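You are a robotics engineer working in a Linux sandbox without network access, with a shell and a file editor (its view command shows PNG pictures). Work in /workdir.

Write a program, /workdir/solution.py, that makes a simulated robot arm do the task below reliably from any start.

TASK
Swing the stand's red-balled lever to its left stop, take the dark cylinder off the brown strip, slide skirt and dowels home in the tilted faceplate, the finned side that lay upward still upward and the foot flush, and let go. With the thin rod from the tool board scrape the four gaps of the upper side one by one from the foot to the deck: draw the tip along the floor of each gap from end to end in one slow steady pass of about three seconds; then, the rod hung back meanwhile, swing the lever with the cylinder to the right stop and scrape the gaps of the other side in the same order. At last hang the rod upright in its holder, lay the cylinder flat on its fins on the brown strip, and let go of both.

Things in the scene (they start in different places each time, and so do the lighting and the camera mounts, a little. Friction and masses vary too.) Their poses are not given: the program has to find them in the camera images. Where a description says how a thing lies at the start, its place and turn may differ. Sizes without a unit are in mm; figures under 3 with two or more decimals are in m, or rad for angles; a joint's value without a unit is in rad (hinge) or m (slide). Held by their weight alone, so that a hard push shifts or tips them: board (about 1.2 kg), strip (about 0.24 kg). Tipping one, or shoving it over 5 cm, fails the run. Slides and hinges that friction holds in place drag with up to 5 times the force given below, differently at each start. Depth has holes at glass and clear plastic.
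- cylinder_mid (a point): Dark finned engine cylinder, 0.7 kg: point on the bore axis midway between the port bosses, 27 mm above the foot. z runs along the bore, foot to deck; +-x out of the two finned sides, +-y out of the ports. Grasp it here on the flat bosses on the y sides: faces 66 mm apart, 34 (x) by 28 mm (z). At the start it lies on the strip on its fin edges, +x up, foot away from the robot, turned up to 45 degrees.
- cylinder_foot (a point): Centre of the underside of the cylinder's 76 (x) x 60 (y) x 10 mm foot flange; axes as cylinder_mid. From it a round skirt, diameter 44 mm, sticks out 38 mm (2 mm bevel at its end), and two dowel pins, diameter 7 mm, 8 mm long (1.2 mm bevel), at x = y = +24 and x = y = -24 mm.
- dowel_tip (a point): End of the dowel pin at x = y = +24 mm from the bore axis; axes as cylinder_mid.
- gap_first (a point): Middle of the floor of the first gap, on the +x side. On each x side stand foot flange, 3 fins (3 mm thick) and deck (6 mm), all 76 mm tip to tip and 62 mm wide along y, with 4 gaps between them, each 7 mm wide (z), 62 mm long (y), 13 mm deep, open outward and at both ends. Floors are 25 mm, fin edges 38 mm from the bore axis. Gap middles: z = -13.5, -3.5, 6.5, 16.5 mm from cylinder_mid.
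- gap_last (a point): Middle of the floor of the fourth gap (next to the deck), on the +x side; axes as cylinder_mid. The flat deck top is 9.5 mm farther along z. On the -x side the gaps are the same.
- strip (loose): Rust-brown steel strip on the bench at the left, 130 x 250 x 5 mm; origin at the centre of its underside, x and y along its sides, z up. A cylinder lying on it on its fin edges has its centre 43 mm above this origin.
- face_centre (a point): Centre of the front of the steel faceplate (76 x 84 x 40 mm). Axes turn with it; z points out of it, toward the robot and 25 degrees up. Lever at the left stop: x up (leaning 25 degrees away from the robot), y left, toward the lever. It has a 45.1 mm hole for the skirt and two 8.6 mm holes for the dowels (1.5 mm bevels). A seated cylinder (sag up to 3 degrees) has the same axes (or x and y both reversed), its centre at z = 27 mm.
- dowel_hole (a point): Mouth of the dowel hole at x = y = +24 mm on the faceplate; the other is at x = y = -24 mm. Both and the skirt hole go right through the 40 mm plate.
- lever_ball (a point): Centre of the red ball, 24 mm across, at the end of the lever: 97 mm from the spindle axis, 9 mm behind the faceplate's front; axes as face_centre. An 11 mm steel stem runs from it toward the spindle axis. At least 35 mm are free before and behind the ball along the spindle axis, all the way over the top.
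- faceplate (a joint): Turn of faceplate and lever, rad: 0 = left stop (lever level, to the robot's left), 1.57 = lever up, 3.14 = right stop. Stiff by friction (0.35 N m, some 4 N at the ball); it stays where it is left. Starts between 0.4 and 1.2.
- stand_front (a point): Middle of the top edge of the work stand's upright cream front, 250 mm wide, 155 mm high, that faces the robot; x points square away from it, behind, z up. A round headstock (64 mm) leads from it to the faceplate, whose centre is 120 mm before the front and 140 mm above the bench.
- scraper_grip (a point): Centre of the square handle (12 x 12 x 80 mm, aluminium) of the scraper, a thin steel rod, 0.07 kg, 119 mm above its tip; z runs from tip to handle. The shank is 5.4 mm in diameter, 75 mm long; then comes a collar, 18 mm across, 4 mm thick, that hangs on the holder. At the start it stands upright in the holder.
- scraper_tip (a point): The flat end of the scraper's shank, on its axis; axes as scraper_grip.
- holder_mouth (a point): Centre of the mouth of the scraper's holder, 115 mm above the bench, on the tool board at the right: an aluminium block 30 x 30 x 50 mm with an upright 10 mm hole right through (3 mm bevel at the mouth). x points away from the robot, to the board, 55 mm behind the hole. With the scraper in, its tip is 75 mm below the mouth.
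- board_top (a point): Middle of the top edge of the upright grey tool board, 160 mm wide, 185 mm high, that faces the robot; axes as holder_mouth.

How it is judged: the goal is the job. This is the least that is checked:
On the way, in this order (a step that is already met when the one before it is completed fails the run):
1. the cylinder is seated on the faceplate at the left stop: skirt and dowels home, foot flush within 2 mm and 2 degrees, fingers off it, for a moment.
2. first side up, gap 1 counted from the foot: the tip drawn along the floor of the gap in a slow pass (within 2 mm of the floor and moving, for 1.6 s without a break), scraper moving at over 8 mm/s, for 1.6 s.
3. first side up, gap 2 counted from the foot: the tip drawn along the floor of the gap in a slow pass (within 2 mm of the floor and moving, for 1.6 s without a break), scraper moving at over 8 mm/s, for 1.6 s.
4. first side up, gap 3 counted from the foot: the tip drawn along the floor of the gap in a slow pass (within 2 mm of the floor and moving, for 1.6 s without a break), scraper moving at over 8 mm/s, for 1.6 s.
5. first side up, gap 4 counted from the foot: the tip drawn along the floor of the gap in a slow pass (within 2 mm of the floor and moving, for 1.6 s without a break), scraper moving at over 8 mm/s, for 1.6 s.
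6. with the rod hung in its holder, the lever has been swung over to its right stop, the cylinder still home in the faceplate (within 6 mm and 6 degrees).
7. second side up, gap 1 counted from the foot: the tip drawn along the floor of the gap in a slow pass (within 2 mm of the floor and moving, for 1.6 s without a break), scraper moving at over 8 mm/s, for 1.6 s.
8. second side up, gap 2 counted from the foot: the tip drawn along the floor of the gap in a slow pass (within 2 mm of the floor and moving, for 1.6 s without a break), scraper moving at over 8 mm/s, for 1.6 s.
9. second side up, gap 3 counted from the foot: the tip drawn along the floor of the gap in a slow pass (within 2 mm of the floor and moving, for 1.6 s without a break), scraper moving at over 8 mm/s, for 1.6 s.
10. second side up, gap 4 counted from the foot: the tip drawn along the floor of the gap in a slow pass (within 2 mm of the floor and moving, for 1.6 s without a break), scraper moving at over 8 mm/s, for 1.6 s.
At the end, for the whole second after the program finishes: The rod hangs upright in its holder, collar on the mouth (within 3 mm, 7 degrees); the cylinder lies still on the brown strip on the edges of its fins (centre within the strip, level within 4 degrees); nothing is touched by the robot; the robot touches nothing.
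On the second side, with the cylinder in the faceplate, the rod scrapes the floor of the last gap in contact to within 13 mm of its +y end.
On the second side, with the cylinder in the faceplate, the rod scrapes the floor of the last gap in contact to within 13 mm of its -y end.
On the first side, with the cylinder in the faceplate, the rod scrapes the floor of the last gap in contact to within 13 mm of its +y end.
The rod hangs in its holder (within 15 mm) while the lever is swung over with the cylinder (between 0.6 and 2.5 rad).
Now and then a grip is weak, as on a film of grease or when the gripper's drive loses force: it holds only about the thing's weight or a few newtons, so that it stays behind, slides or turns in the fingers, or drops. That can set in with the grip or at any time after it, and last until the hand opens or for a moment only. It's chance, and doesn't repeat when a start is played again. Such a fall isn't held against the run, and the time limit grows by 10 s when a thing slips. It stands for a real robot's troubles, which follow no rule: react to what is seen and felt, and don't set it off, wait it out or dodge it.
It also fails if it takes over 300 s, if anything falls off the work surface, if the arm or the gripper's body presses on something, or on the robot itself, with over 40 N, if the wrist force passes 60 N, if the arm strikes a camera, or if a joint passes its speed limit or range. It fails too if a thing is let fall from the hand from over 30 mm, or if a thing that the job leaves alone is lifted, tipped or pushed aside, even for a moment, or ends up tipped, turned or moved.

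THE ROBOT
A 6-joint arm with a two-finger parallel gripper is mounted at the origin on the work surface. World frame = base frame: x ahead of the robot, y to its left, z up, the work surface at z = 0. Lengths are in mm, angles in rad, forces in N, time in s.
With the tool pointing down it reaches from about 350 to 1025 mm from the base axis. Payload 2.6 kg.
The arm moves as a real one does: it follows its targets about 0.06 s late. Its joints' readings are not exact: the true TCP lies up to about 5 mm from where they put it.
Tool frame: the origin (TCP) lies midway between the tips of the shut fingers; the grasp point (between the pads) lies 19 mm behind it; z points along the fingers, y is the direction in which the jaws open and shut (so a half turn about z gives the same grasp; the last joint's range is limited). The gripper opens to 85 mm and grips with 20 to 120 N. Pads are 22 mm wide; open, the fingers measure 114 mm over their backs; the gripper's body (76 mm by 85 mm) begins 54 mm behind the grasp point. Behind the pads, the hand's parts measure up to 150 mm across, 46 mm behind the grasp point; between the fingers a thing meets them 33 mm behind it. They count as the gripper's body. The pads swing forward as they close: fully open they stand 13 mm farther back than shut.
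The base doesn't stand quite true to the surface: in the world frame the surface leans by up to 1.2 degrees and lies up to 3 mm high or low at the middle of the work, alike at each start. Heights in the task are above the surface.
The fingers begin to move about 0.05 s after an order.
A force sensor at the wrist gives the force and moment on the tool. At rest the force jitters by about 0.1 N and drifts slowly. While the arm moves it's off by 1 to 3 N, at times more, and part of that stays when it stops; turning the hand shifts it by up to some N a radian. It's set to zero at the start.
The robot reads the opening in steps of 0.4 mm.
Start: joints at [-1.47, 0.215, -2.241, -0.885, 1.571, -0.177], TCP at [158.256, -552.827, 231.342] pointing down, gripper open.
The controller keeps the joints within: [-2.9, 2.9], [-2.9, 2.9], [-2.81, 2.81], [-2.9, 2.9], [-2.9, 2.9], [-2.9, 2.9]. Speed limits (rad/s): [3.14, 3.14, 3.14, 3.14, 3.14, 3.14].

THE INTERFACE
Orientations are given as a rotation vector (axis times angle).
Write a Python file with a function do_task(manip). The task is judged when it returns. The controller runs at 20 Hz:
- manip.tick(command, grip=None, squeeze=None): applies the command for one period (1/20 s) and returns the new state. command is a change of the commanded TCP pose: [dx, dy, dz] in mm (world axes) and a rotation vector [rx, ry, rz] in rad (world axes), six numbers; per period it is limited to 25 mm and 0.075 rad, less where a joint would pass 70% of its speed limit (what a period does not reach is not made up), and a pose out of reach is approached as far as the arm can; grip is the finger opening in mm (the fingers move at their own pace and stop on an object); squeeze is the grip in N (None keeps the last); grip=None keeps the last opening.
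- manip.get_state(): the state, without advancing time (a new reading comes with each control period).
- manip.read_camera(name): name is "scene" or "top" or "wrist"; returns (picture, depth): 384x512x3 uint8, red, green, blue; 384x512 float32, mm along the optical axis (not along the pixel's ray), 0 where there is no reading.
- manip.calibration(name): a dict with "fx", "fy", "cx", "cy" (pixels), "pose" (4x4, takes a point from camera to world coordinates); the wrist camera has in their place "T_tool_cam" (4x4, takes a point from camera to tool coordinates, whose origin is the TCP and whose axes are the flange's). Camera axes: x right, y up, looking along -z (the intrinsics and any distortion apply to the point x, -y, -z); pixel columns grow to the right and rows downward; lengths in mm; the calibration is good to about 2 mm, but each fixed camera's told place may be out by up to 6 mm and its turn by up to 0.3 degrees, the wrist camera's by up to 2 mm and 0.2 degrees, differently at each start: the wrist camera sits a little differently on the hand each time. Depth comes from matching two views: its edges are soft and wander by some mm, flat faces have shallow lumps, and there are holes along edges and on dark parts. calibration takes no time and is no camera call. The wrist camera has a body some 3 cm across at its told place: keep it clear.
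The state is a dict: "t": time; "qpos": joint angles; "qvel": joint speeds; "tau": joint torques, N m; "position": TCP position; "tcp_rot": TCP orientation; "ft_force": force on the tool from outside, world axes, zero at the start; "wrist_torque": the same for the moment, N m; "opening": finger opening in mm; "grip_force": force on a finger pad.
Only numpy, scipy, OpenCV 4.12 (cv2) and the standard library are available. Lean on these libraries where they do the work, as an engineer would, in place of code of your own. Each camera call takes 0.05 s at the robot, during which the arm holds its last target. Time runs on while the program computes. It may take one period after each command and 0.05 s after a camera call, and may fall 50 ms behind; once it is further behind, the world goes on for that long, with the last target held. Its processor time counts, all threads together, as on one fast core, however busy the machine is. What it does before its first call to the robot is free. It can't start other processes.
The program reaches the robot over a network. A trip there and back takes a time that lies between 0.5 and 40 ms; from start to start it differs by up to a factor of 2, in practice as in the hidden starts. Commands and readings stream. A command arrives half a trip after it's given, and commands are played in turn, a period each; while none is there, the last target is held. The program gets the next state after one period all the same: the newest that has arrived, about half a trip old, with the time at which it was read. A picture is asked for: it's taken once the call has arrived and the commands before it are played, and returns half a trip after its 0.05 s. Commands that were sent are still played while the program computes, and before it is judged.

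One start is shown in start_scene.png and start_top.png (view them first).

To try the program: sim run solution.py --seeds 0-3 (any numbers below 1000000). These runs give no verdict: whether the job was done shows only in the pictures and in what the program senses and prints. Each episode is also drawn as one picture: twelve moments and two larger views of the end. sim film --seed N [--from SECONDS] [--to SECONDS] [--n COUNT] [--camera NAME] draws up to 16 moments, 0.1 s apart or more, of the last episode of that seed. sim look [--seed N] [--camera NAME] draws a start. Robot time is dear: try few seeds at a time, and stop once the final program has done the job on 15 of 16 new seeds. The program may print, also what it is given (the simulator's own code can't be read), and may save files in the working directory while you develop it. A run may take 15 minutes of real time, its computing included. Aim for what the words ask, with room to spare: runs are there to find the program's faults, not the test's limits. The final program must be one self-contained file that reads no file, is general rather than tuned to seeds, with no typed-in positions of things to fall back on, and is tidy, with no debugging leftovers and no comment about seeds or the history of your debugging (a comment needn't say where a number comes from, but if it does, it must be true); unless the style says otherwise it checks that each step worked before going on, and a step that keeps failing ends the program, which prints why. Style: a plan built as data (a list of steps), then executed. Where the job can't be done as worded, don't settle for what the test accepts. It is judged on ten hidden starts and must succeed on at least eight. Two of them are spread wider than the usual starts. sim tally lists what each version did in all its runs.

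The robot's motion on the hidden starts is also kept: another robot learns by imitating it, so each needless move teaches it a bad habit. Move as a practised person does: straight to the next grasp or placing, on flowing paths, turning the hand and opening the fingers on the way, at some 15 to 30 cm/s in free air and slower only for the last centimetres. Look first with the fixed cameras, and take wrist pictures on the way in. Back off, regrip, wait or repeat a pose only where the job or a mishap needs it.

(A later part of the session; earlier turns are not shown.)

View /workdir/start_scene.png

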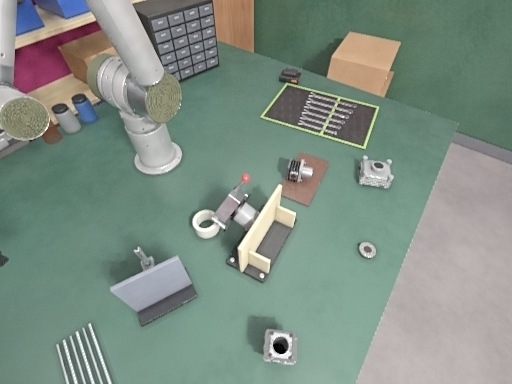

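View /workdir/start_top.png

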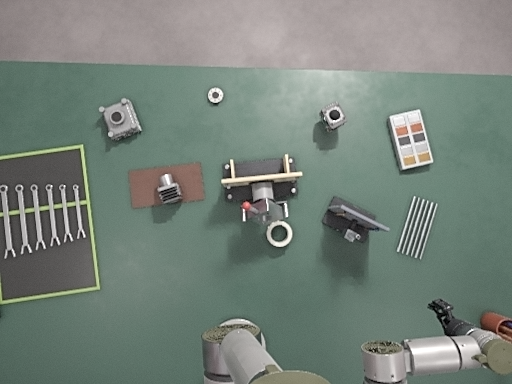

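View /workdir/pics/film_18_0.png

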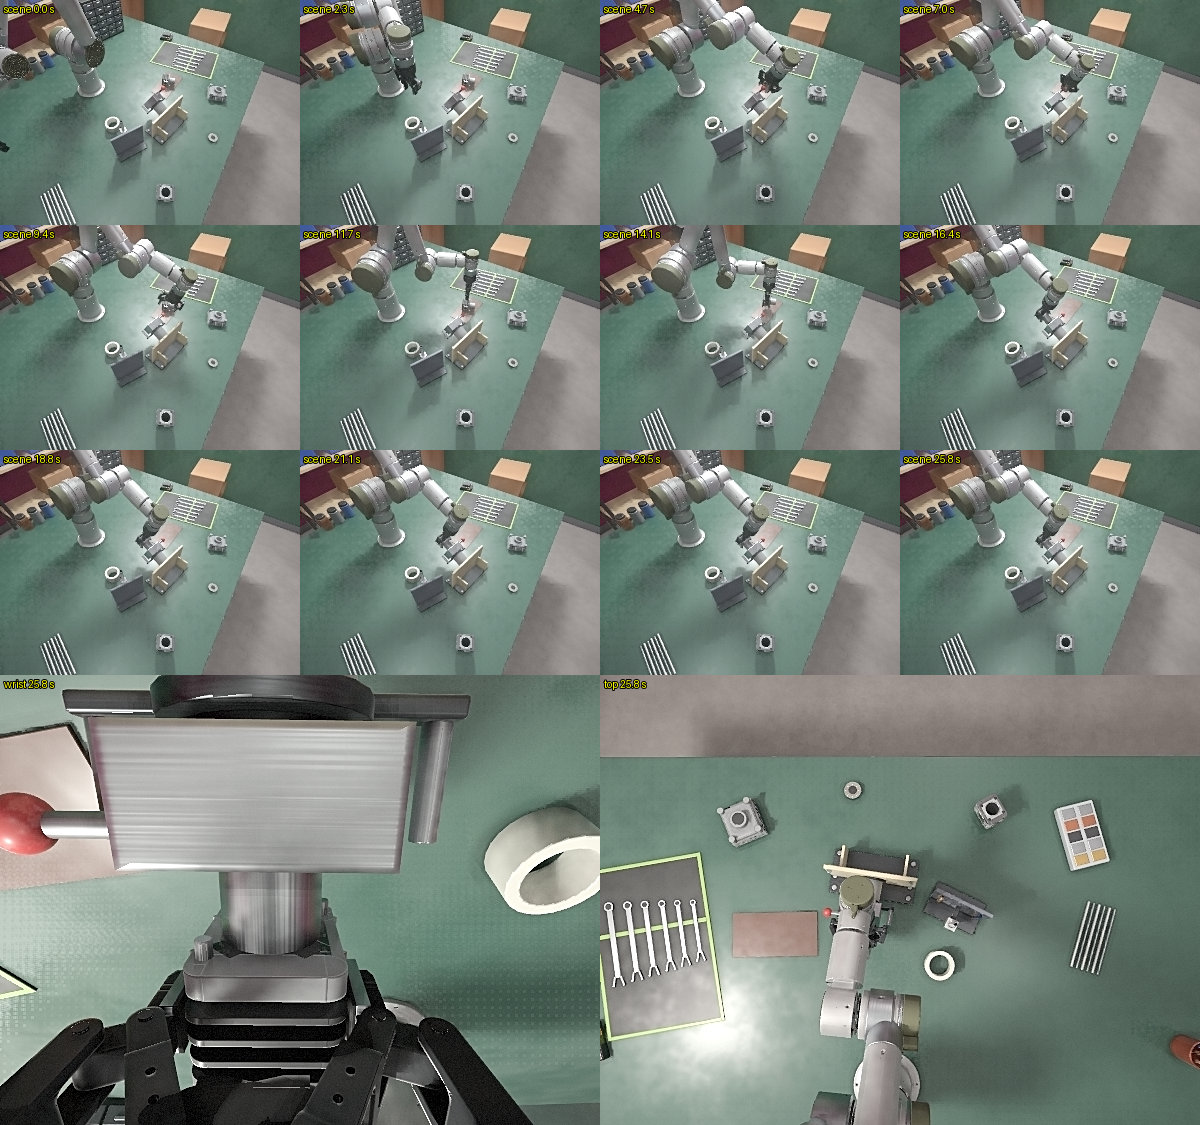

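```bash
cd /workdir/dev; cat > kin.py <<'E'
import pickle,sys,numpy as np
from scipy.spatial.transform import Rotation as Rot
from scipy.optimize import least_squares
np.set_printoptions(precision=2,suppress=True,linewidth=220)
def fk(x,q):
    q=np.atleast_2d(q); R=Rot.identity(len(q)); p=np.zeros((len(q),3))
    for i in range(6):
        w=x[6*i:6*i+3]; w=w/np.linalg.norm(w); c=x[6*i+3:6*i+6]; r=Rot.from_rotvec(q[:,i:i+1]*w)
        p=p+R.apply(c-r.apply(c)); R=R*r
    return p+R.apply(x[36:39]), R*Rot.from_rotvec(x[39:42])
if __name__=='__main__':
    S=[l[2] for f in ('e0','e1','r40664') for l in pickle.load(open('/workdir/data/%s.pkl'%f,'rb'))['log']][::4]
    q=np.array([s['qpos'] for s in S]); P=np.array([s['position'] for s in S]); R=Rot.from_rotvec([s['tcp_rot'] for s in S])
    def res(x):
        p,r=fk(x,q); return np.r_[(p-P).ravel(),300*(r*R.inv()).as_rotvec().ravel(),1e-5*x,[np.linalg.norm(x[6*i:6*i+3])-1 for i in range(6)]]
    best=None; rng=np.random.default_rng(0)
    for t in range(12):
        x=rng.normal(size=42); x[:3]=0,0,1
        r=least_squares(res,x,max_nfev=80,x_scale='jac')
        if best is None or r.cost<best.cost: best=r
        if r.cost<1: break
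    print(best.cost); print(best.x.reshape(7,6)); np.save('kin.npy',best.x)
E
python3 kin.py; cat > jl.py <<'E'
from kin import *
x=np.load('kin.npy'); d=pickle.load(open('/workdir/data/r%s.pkl'%sys.argv[1],'rb')); a,b=map(float,sys.argv[2:4]); n=int(sys.argv[4])
p,R=fk(x,[-1.47,0.215,-2.241,-0.885,1.571,-0.177]); p=p[0];R=R[0]; p=np.array([158.256,-552.827,231.342])
for i,(c,g,s) in enumerate(d['log']):
    p=p+c[:3]; R=Rot.from_rotvec(c[3:])*R
    if a<=s['t']<=b and i%n==0:
        def r(q): u,v=fk(x,q); return np.r_[u[0]-p,300*(v[0]*R.inv()).as_rotvec()]
        q=least_squares(r,s['qpos']).x
        print('%.2f'%s['t'],'dp',p-s['position'],'dq',1000*(q-s['qpos']),'tau',s['tau'],'F',s['ft_force']@R.as_matrix())
E
python3 jl.py 62672 4.5 6.5 1; echo; python3 jl.py 40664 8 19.5 4
```

```text
0.00029141526966145067
[[   0.      0.      1.     -0.     -0.      0.  ]
 [  -0.      1.      0.      0.      0.    325.24]
 [   0.     -1.     -0.      0.     -0.    769.09]
 [  -0.      1.      0.      0.     -0.   1143.12]
 [  -0.     -0.      1.      0.    101.54    0.  ]
 [   0.     -1.     -0.     -0.     -0.   1377.56]
 [  -0.   -136.52 1377.56    1.21   -1.21    1.21]]
4.54 dp [-0.35 -1.63 -0.62] dq [-3.08  0.66 -1.1  -1.08 -0.45 -1.84] tau [ -9.13 -18.45  13.77  -9.14  -1.33  -1.23] F [-0.22 -0.28  0.31]
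4.59 dp [-0.47 -1.35 -0.69] dq [-2.63  0.68 -1.15 -0.78 -0.28 -1.02] tau [ -8.71 -17.89  13.43  -9.12  -1.32  -1.01] F [-0.01 -0.29  0.22]
4.64 dp [-0.47 -1.02 -0.65] dq [-2.08  0.6  -1.1  -0.69 -0.08 -0.63] tau [ -8.16 -17.14  12.95  -9.16  -1.3   -1.06] F [ 0.15 -0.28  0.09]
4.69 dp [-0.46 -0.82 -0.65] dq [-1.7   0.62 -1.07 -0.7  -0.06 -0.4 ] tau [ -8.36 -16.38  12.45  -9.23  -1.32  -1.07] F [ 0.06 -0.22  0.43]
4.74 dp [-0.52 -0.59 -0.69] dq [-1.29  0.64 -1.11 -0.58  0.01 -0.13] tau [ -8.35 -15.57  12.65  -9.17  -1.32  -1.05] F [-0.02 -0.47  0.08]
4.79 dp [-0.42 -0.39 -0.61] dq [-0.91  0.67 -0.81 -0.39  0.08  0.05] tau [ -8.16 -14.72  13.41  -9.07  -1.3   -1.06] F [-0.15 -0.1  -0.11]
4.84 dp [-0.17 -0.31 -0.41] dq [-0.71  0.58 -0.43 -0.45  0.11  0.18] tau [ -8.34 -17.25  13.88  -9.13  -1.32  -1.06] F [-0.15 -0.24 -0.02]
4.89 dp [-0.05 -0.22 -0.15] dq [-0.5   0.15 -0.3  -0.42  0.11  0.33] tau [ -8.41 -18.53  13.68  -9.17  -1.32  -1.06] F [-0.24 -0.34 -0.13]
4.94 dp [ 0.07 -0.11  0.05] dq [-0.28 -0.14 -0.19 -0.47  0.17  0.45] tau [ -8.17 -18.98  13.78  -9.19  -1.31  -1.06] F [-0.09 -0.45 -0.07]
4.99 dp [ 0.07 -0.07  0.1 ] dq [-0.2  -0.25 -0.19 -0.44  0.19  0.52] tau [ -8.29 -18.73  13.71  -9.22  -1.31  -1.07] F [ 0.14 -0.14  0.06]
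5.04 dp [ 0.1  -0.    0.09] dq [-0.14 -0.24 -0.23 -0.59  0.32  0.55] tau [ -8.36 -18.31  13.69  -9.25  -1.32  -1.06] F [-0.43  2.47 -1.5 ]
5.09 dp [0.27 0.04 0.03] dq [-0.16  0.05 -0.2  -1.21  0.64  0.51] tau [ -8.44 -18.28  13.67  -9.35  -1.3   -1.09] F [-1.43  9.2  -4.6 ]
5.14 dp [0.28 0.08 0.02] dq [-0.41 -0.1  -0.51 -1.7   1.37  0.35] tau [ -8.66 -19.39  13.32  -9.4   -1.04  -1.1 ] F [-2.83 16.03 -8.77]
5.19 dp [-0.01  0.04  0.13] dq [-0.65 -0.79 -1.03 -1.38  1.54  0.19] tau [ -9.16 -24.28  14.34  -9.3   -1.01  -1.13] F [-3.08 16.48 -9.02]
5.24 dp [-0.4  -0.    0.39] dq [-0.76 -1.96 -1.76 -0.92  1.4   0.02] tau [ -9.92 -32.04  13.08  -9.14  -1.03  -1.18] F [ -3.62  16.97 -11.63]
5.29 dp [-0.76 -0.07  0.58] dq [-0.99 -2.93 -2.32 -0.32  1.43 -0.13] tau [-10.54 -38.99  12.32  -8.94  -1.06  -1.24] F [ -2.91  15.17 -12.05]
5.34 dp [-1.09 -0.11  0.79] dq [-1.07 -3.87 -2.86  0.19  1.26 -0.28] tau [ -9.46 -45.56  11.15  -8.75  -1.09  -1.3 ] F [ -2.99  14.38 -13.75]
5.39 dp [-1.4  -0.15  0.98] dq [-1.04 -4.71 -3.34  0.67  0.88  0.23] tau [ -9.41 -50.96  10.33  -8.57  -1.12  -1.06] F [ -3.5   13.55 -15.  ]
5.44 dp [-1.49 -0.13  1.34] dq [-1.06 -5.67 -3.55  1.01  0.95  0.23] tau [ -9.66 -56.     9.79  -8.39  -1.15  -1.13] F [ -1.99   9.31 -10.89]
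5.49 dp [-0.64 -0.02  2.68] dq [-0.52 -7.51 -2.5   1.    0.68  0.21] tau [ -8.3  -60.54  11.95  -8.22  -1.17  -1.19] F [ 0.03  0.3  -1.4 ]
5.54 dp [ 0.86 -0.02  4.  ] dq [-0.05 -8.35 -0.35  0.46  0.49  0.21] tau [ -7.42 -66.73  15.49  -8.02  -1.17  -1.23] F [-0.2  -0.78  0.65]
5.59 dp [ 1.03 -0.11  3.8 ] dq [-0.15 -7.51  0.33  0.77  0.41  0.89] tau [ -8.42 -65.31  15.72  -7.85  -1.16  -0.99] F [-0.26 -1.7   1.64]
5.64 dp [ 0.67 -0.21  3.33] dq [-0.13 -6.76  0.23  1.35 -0.26  0.92] tau [ -8.46 -64.24  15.09  -7.61  -1.16  -1.01] F [ 0.3  -9.71  6.56]
5.69 dp [ 0.85 -0.19  3.2 ] dq [ 0.08 -6.09  0.74  1.37 -0.5   1.01] tau [ -8.39 -66.85  15.45  -7.39  -1.16  -1.  ] F [  1.06 -13.39   8.73]
5.74 dp [ 1.21 -0.16  3.  ] dq [ 0.2  -5.04  1.57  1.28 -0.43  1.16] tau [ -7.87 -66.14  17.03  -7.48  -1.14  -0.98] F [  1.75 -16.93  11.67]
5.79 dp [ 1.61 -0.1   2.82] dq [ 0.43 -3.97  2.43  1.06 -0.46  1.33] tau [ -7.28 -59.94  19.23  -7.62  -1.12  -0.94] F [  1.67 -16.44  11.31]
5.84 dp [ 2.01 -0.04  2.65] dq [ 0.55 -2.94  3.28  0.86 -0.27  1.48] tau [ -6.61 -52.75  21.93  -7.8   -1.11  -0.88] F [  1.86 -16.22  10.67]
5.89 dp [2.41 0.01 2.46] dq [ 0.77 -1.83  4.18  0.69 -0.3   1.64] tau [ -6.08 -46.51  24.47  -8.    -1.07  -0.82] F [  1.59 -16.6   11.5 ]
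5.94 dp [2.8  0.07 2.29] dq [ 0.92 -0.79  5.03  0.5  -0.17  1.8 ] tau [ -5.57 -40.6   26.92  -8.18  -1.04  -0.75] F [  1.58 -16.14  10.95]
5.99 dp [3.18 0.14 2.11] dq [ 1.12  0.26  5.88  0.34 -0.13  1.97] tau [ -5.07 -34.54  29.44  -8.37  -1.01  -0.69] F [  1.56 -16.08  11.22]
6.04 dp [3.57 0.19 1.92] dq [ 1.27  1.32  6.74  0.16 -0.04  2.12] tau [ -4.59 -28.77  31.87  -8.54  -0.99  -0.63] F [  1.74 -16.46  11.14]
6.09 dp [3.97 0.24 1.75] dq [ 1.44  2.37  7.61 -0.03  0.02  2.29] tau [ -4.11 -22.98  34.3   -8.72  -0.96  -0.57] F [  1.54 -16.3   11.13]
6.14 dp [4.34 0.29 1.58] dq [ 1.57  3.29  8.26 -0.46  0.16  2.42] tau [ -3.61 -23.02  33.93  -8.91  -0.94  -0.5 ] F [  1.28 -14.35  11.03]
6.19 dp [4.6  0.36 1.49] dq [ 1.67  3.77  8.47 -1.14  0.36  2.55] tau [ -3.13 -22.81  34.14  -9.08  -0.91  -0.44] F [ 0.02 -8.07  8.13]
6.24 dp [4.71 0.39 1.48] dq [ 1.64  3.83  8.34 -1.73  0.6   2.58] tau [ -2.35 -20.81  35.81  -9.34  -0.87  -0.32] F [-0.99 -2.11  5.5 ]
6.29 dp [4.64 0.39 1.52] dq [ 1.55  3.39  7.62 -2.59  0.76  2.55] tau [ -1.45 -20.09  36.64  -9.77  -0.83  -0.16] F [-2.55  4.85  4.03]
6.34 dp [4.43 0.39 1.51] dq [ 1.45  2.87  6.7  -3.37  0.88  2.45] tau [ -1.22 -20.43  36.89 -10.03  -0.8   -0.08] F [-4.95 15.35 -1.75]
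6.39 dp [4.18 0.34 1.53] dq [ 1.2   2.37  6.06 -3.47  1.07  2.35] tau [ -1.49 -20.23  37.54 -10.    -0.8   -0.08] F [-4.06 14.08  1.28]
6.44 dp [3.44 1.01 0.74] dq [ 2.4   2.46  3.26 -6.31  0.9   3.33] tau [ -1.36 -24.97  35.05 -10.09  -0.81  -0.1 ] F [-4.54 13.75  1.81]
6.49 dp [ 2.16  2.35 -0.97] dq [  4.26   3.2   -1.91 -12.06   1.91   5.1 ] tau [  4.79 -22.72  25.54 -12.64  -0.78   0.14] F [-4.37 15.07  0.89]

8.03 dp [-6.78  1.67 -4.65] dq [ 5.09  3.5  -7.96  1.42 -1.88  6.12] tau [  7.35 -11.71   2.66  -5.79   0.86   1.06] F [ -3.97   1.17 -14.88]
8.22 dp [-6.82  1.55 -4.64] dq [ 5.    3.49 -8.01  1.44 -2.16  6.1 ] tau [  7.26 -11.79   2.52  -5.76   0.82   1.06] F [ -4.18   1.3  -14.96]
8.43 dp [-7.21  1.47 -4.98] dq [ 4.85  4.18 -6.97  4.35 -2.07  5.79] tau [ 7.23 -5.82  1.77 -5.81  0.83  1.  ] F [ -2.01   4.53 -16.12]
8.62 dp [-0.91  1.59  2.13] dq [ 3.98 -4.53  4.14 12.07 -1.28  3.57] tau [  8.55 -34.86  18.34  -1.19   0.56   1.04] F [ 0.52 -1.   -0.56]
8.82 dp [ 9.21  0.54 16.75] dq [  2.35 -23.52  27.42  36.61  -4.87 -11.08] tau [  8.15 -75.19  34.93  -1.48  -0.46  -0.65] F [ 0.15 -0.84  2.39]
9.03 dp [-0.46  5.02  4.9 ] dq [ 16.44  -9.24   2.31   2.74 -13.64 -52.22] tau [ 12.51 -53.81  23.16  -1.59  -1.15  -1.49] F [ 0.95 -0.32 -1.38]
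9.22 dp [-3.36  6.62 -0.41] dq [ 21.11  -4.27 -15.88 -28.07 -15.54 -66.64] tau [  9.44 -59.72   9.1   -9.16  -1.16  -1.32] F [0.56 0.02 0.35]
9.43 dp [-2.69  6.26 -0.18] dq [ 19.97  -3.45 -16.85 -32.93 -14.59 -67.13] tau [  8.31 -54.08  10.89  -9.58  -1.2   -1.31] F [-0.4   0.39 -0.66]
9.62 dp [-3.03  6.17 -1.1 ] dq [ 19.37  -0.57 -18.22 -37.18 -13.2  -67.7 ] tau [  8.45 -38.64  10.53  -9.81  -1.21  -1.31] F [ 0.24 -0.57 -0.5 ]
9.82 dp [-3.83  5.93 -3.31] dq [ 18.6    5.24 -19.24 -41.17 -11.57 -68.48] tau [  8.37 -14.09  10.02  -9.95  -1.21  -1.31] F [-0.25  0.17  0.16]
10.03 dp [-4.04  5.8  -3.71] dq [ 17.7    7.99 -19.84 -44.96  -9.72 -69.41] tau [  8.3  -15.36   9.35 -10.13  -1.24  -1.32] F [-1.58 -0.46  1.44]
10.22 dp [-4.2   5.69 -3.76] dq [ 16.69  10.41 -20.04 -48.3   -7.57 -70.45] tau [  8.31 -14.66   8.48 -10.27  -1.23  -1.33] F [-2.28  0.64  0.17]
10.43 dp [-4.35  5.57 -3.79] dq [ 15.53  13.15 -19.73 -51.08  -5.18 -71.57] tau [  8.27 -14.09   7.52 -10.4   -1.22  -1.33] F [-1.23  0.61 -0.  ]
10.62 dp [-4.6   5.66 -3.8 ] dq [ 14.25  15.98 -18.92 -53.07  -1.56 -72.68] tau [  8.23 -13.82   6.44 -10.52  -0.67  -1.33] F [-1.22  1.28 -0.07]
10.82 dp [-5.32  6.64 -3.83] dq [ 12.95  18.7  -17.66 -53.91   6.33 -73.81] tau [  8.31 -13.89   5.23 -10.59   1.23  -1.34] F [-2.53  1.68  0.29]
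11.03 dp [-4.57  4.87 -3.15] dq [  9.02  16.41 -13.34 -42.41   6.93 -58.1 ] tau [  7.22 -18.49   4.86 -10.24   1.18  -1.11] F [-2.52  1.   -0.32]
11.22 dp [-2.36  0.62 -1.36] dq [  1.94   4.24  -5.99 -11.88   2.45 -12.99] tau [  7.09 -23.5    3.68 -10.16   1.14  -0.9 ] F [-2.55  0.26  0.32]
11.43 dp [-1.28 -0.12 -0.97] dq [ 0.54  1.31 -2.18 -1.79  0.77 -0.7 ] tau [  8.44 -18.4    3.05 -10.26   1.19  -1.05] F [-2.64  0.69  0.34]
11.82 dp [-0.64 -0.54 -5.93] dq [ -0.69  17.72  -1.9  -16.6    0.66  -6.76] tau [  7.27  -1.62   1.84 -10.56   1.19  -1.16] F [-2.63  0.5  -0.86]
12.03 dp [ 0.14 -0.99 -9.76] dq [ -2.18  32.62  -1.4  -32.44   0.8  -10.28] tau [  1.23 -12.94   1.64 -10.65   1.19  -1.07] F [-2.86  1.04  0.4 ]
12.22 dp [ 0.97 -0.88 -8.69] dq [ -2.49  31.22   1.07 -30.93   0.32   0.22] tau [  0.78 -17.62   2.43 -10.46   1.18  -1.01] F [-2.5   0.31 -0.55]
12.43 dp [ 3.3   0.31 -7.32] dq [ -2.41  30.12   6.98 -28.45   0.29   0.99] tau [  1.24 -20.    16.65 -10.45   1.18  -1.05] F [-2.47 -0.11  0.18]
12.62 dp [4.37 0.9  0.39] dq [-2.29  5.97  5.85 -9.39  0.28  1.02] tau [ -0.39 -42.62  14.13 -10.48   1.19  -1.02] F [-2.9   0.25  1.01]
12.82 dp [ 1.76 -0.48  1.15] dq [-2.45 -2.21  1.26  1.2   0.28  1.02] tau [ -5.46 -43.91  12.77  -9.88   1.21  -0.98] F [-1.99  0.31 -0.35]
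13.03 dp [ 1.52 -0.51  1.25] dq [-2.29 -2.56  0.66  0.98  0.28  1.03] tau [ -8.5  -55.09  13.54  -9.62   1.22  -0.93] F [-2.64  0.76  0.2 ]
13.22 dp [ 0.8  -0.04  1.07] dq [-0.89 -2.41  0.28  1.06  0.31  1.02] tau [ -8.08 -65.05  13.52  -9.26   1.23  -0.88] F [-2.68  0.66 -0.11]
13.43 dp [0.48 0.29 1.05] dq [-0.22 -2.43  0.15  1.08  0.68  1.  ] tau [ -8.13 -72.6   13.47  -8.89   1.24  -0.84] F [-2.81  0.52 -0.86]
13.62 dp [-0.08  0.01  0.14] dq [-0.17 -0.95  0.01  1.52  0.56  1.  ] tau [ -8.22 -68.15  13.91  -8.72   1.34  -0.83] F [-2.69  0.61 -1.26]
13.82 dp [-0.08 -0.02  6.69] dq [ -0.02 -23.04  -3.19  19.61   0.15   1.01] tau [ -8.14 -95.45   6.8   -4.03   1.24  -0.8 ] F [-3.19  0.32  8.57]
14.03 dp [-2.19 -2.39 16.19] dq [ -2.7  -61.63  -8.51  58.49   0.99   3.62] tau [ -8.9  -99.84  -0.78  -3.16   1.26  -0.56] F [-3.13  0.07  8.21]
14.22 dp [ -4.32 -11.99  11.43] dq [-21.39 -67.41  -4.96  94.13   7.89  21.93] tau [-13.88 -75.51   2.68  -2.28   1.14   1.19] F [-1.37 -1.06  6.4 ]
14.43 dp [ -5.28 -18.39   6.05] dq [-38.36 -57.78   4.14 112.83  13.7   30.01] tau [-11.51 -65.13  17.08  -2.12   1.28   1.18] F [-1.14  0.11  6.67]
14.62 dp [ -1.87 -17.05   7.85] dq [-42.03 -45.46  20.04 112.12  12.58  26.89] tau [ -9.46 -58.07  30.48  -2.42   1.41   1.12] F [-0.59  1.44  7.03]
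14.82 dp [ -1.63 -17.37   6.64] dq [-44.38 -28.35  24.41  97.8    7.66  19.41] tau [ -9.65 -48.61  32.08  -2.47   1.38   1.04] F [-0.51  0.58  6.74]
15.03 dp [  0.26 -18.82   0.48] dq [-42.72  -5.4   10.47  42.92  -7.45 -11.2 ] tau [ -8.61 -40.39  29.73  -2.94   0.42  -0.65] F [0.59 1.6  6.4 ]
15.22 dp [  0.77 -19.16  -4.1 ] dq [-37.21   6.98  -2.38   1.79 -19.68 -31.84] tau [ -7.56 -45.6   13.72  -3.12  -1.07  -1.23] F [0.91 0.52 6.98]
15.43 dp [ 0.59 -8.91 -4.12] dq [-15.8   11.39  -1.01  -6.37 -11.5  -15.22] tau [ -2.95  -8.1   16.42 -10.89  -0.95  -1.01] F [1.52 1.92 6.54]
15.62 dp [-0.73 -0.8  -2.56] dq [-0.63  6.88 -0.09 -1.29 -2.66 -0.48] tau [ -5.91  -7.19  14.58 -10.13  -1.02  -1.02] F [1.95 0.97 6.11]
15.82 dp [-0.14 -0.35 -0.71] dq [-0.35  2.08  0.23 -0.14 -0.97  0.76] tau [ -5.36  -7.02  14.84 -10.02  -1.11  -1.06] F [1.4  0.62 6.43]
16.27 dp [ 3.8  -1.88 -3.87] dq [ -2.75  16.45   1.39 -17.34  -1.62  -4.1 ] tau [-10.04   9.14  17.26 -10.64  -1.19  -1.13] F [0.18 0.8  5.63]
16.47 dp [ 2.64 -0.38  1.46] dq [-0.28 -0.38  2.75 -2.9   0.1   0.04] tau [ -6.85 -23.5   24.67 -10.05  -1.09  -1.02] F [1.59 1.16 7.24]
16.67 dp [ 3.59 -0.51  0.73] dq [-0.32  4.15  6.25 -1.56  0.11  0.79] tau [ -8.8   -7.14  33.44 -10.4   -1.18  -1.06] F [0.63 0.8  6.83]
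16.87 dp [ 3.74 -0.94  1.39] dq [-0.91  1.69  4.64 -3.82 -0.66  0.73] tau [ -9.76 -10.7   36.37 -12.27  -1.26  -1.12] F [-14.96   0.37   2.74]
17.07 dp [ 3.27 -0.85  2.46] dq [-0.99 -2.46  3.48 -2.31 -0.36  0.71] tau [ -9.46 -23.22  34.84 -11.3   -1.26  -1.12] F [-16.78   1.2    2.35]
17.27 dp [ 2.48 -0.73  3.03] dq [-0.93 -5.46  2.3  -0.46 -0.32  0.76] tau [ -9.28 -39.99  31.5   -9.43  -1.25  -1.1 ] F [-16.69   1.02   2.55]
17.47 dp [ 1.69 -0.61  3.58] dq [-0.86 -8.41  1.13  1.35 -0.31  0.82] tau [ -9.1  -52.66  28.2   -7.58  -1.24  -1.08] F [-16.     1.27   2.88]
17.67 dp [ 1.92 -0.61  3.07] dq [-0.8  -6.33  1.92  1.   -0.32  0.81] tau [ -9.23 -44.29  28.96  -7.18  -1.23  -1.07] F [-10.56   1.13   7.43]
17.87 dp [ 2.52 -0.7   2.78] dq [-0.83 -4.4   3.02  0.19 -0.33  0.76] tau [ -9.38 -32.75  32.36  -8.18  -1.25  -1.09] F [-10.3    1.01   7.6 ]
18.07 dp [ 3.15 -0.8   2.49] dq [-0.9  -2.41  4.16 -0.64 -0.34  0.71] tau [ -9.54 -21.6   35.66  -9.03  -1.25  -1.11] F [-10.41   0.74   7.54]
18.27 dp [ 3.81 -0.9   2.2 ] dq [-0.97 -0.38  5.36 -1.48 -0.36  0.65] tau [ -9.7  -10.29  38.99  -9.89  -1.27  -1.13] F [-10.19   0.77   7.8 ]
18.47 dp [ 3.84 -0.92  2.21] dq [-1.1  -0.52  4.95 -2.26 -0.2   0.55] tau [ -9.78  -8.93  38.71 -10.54  -1.27  -1.14] F [-19.12   1.7    3.38]
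18.67 dp [ 2.93 -0.78  2.78] dq [-1.02 -3.77  3.47 -0.52 -0.17  0.61] tau [ -9.48 -29.94  34.01  -8.97  -1.26  -1.12] F [-19.28   1.65   3.36]
18.87 dp [ 2.   -0.64  3.33] dq [-0.95 -7.01  1.94  1.2  -0.15  0.67] tau [ -9.26 -48.08  29.69  -7.19  -1.25  -1.09] F [-19.07   1.62   3.18]
19.07 dp [ 1.18 -0.5   3.49] dq [-0.75 -8.81  0.86  2.65 -0.27  0.82] tau [ -9.05 -53.96  25.39  -5.5   -1.24  -1.06] F [-11.12   1.2    9.24]
19.27 dp [ 1.24 -0.52  3.05] dq [-0.83 -7.33  1.12  2.19 -0.21  0.77] tau [ -9.17 -48.15  26.58  -5.85  -1.24  -1.07] F [-12.81   1.01   8.01]
19.47 dp [ 1.27 -0.52  3.04] dq [-0.82 -7.24  1.17  2.13 -0.21  0.78] tau [ -9.17 -47.98  26.7   -5.92  -1.23  -1.07] F [-12.96   1.08   7.99]
```

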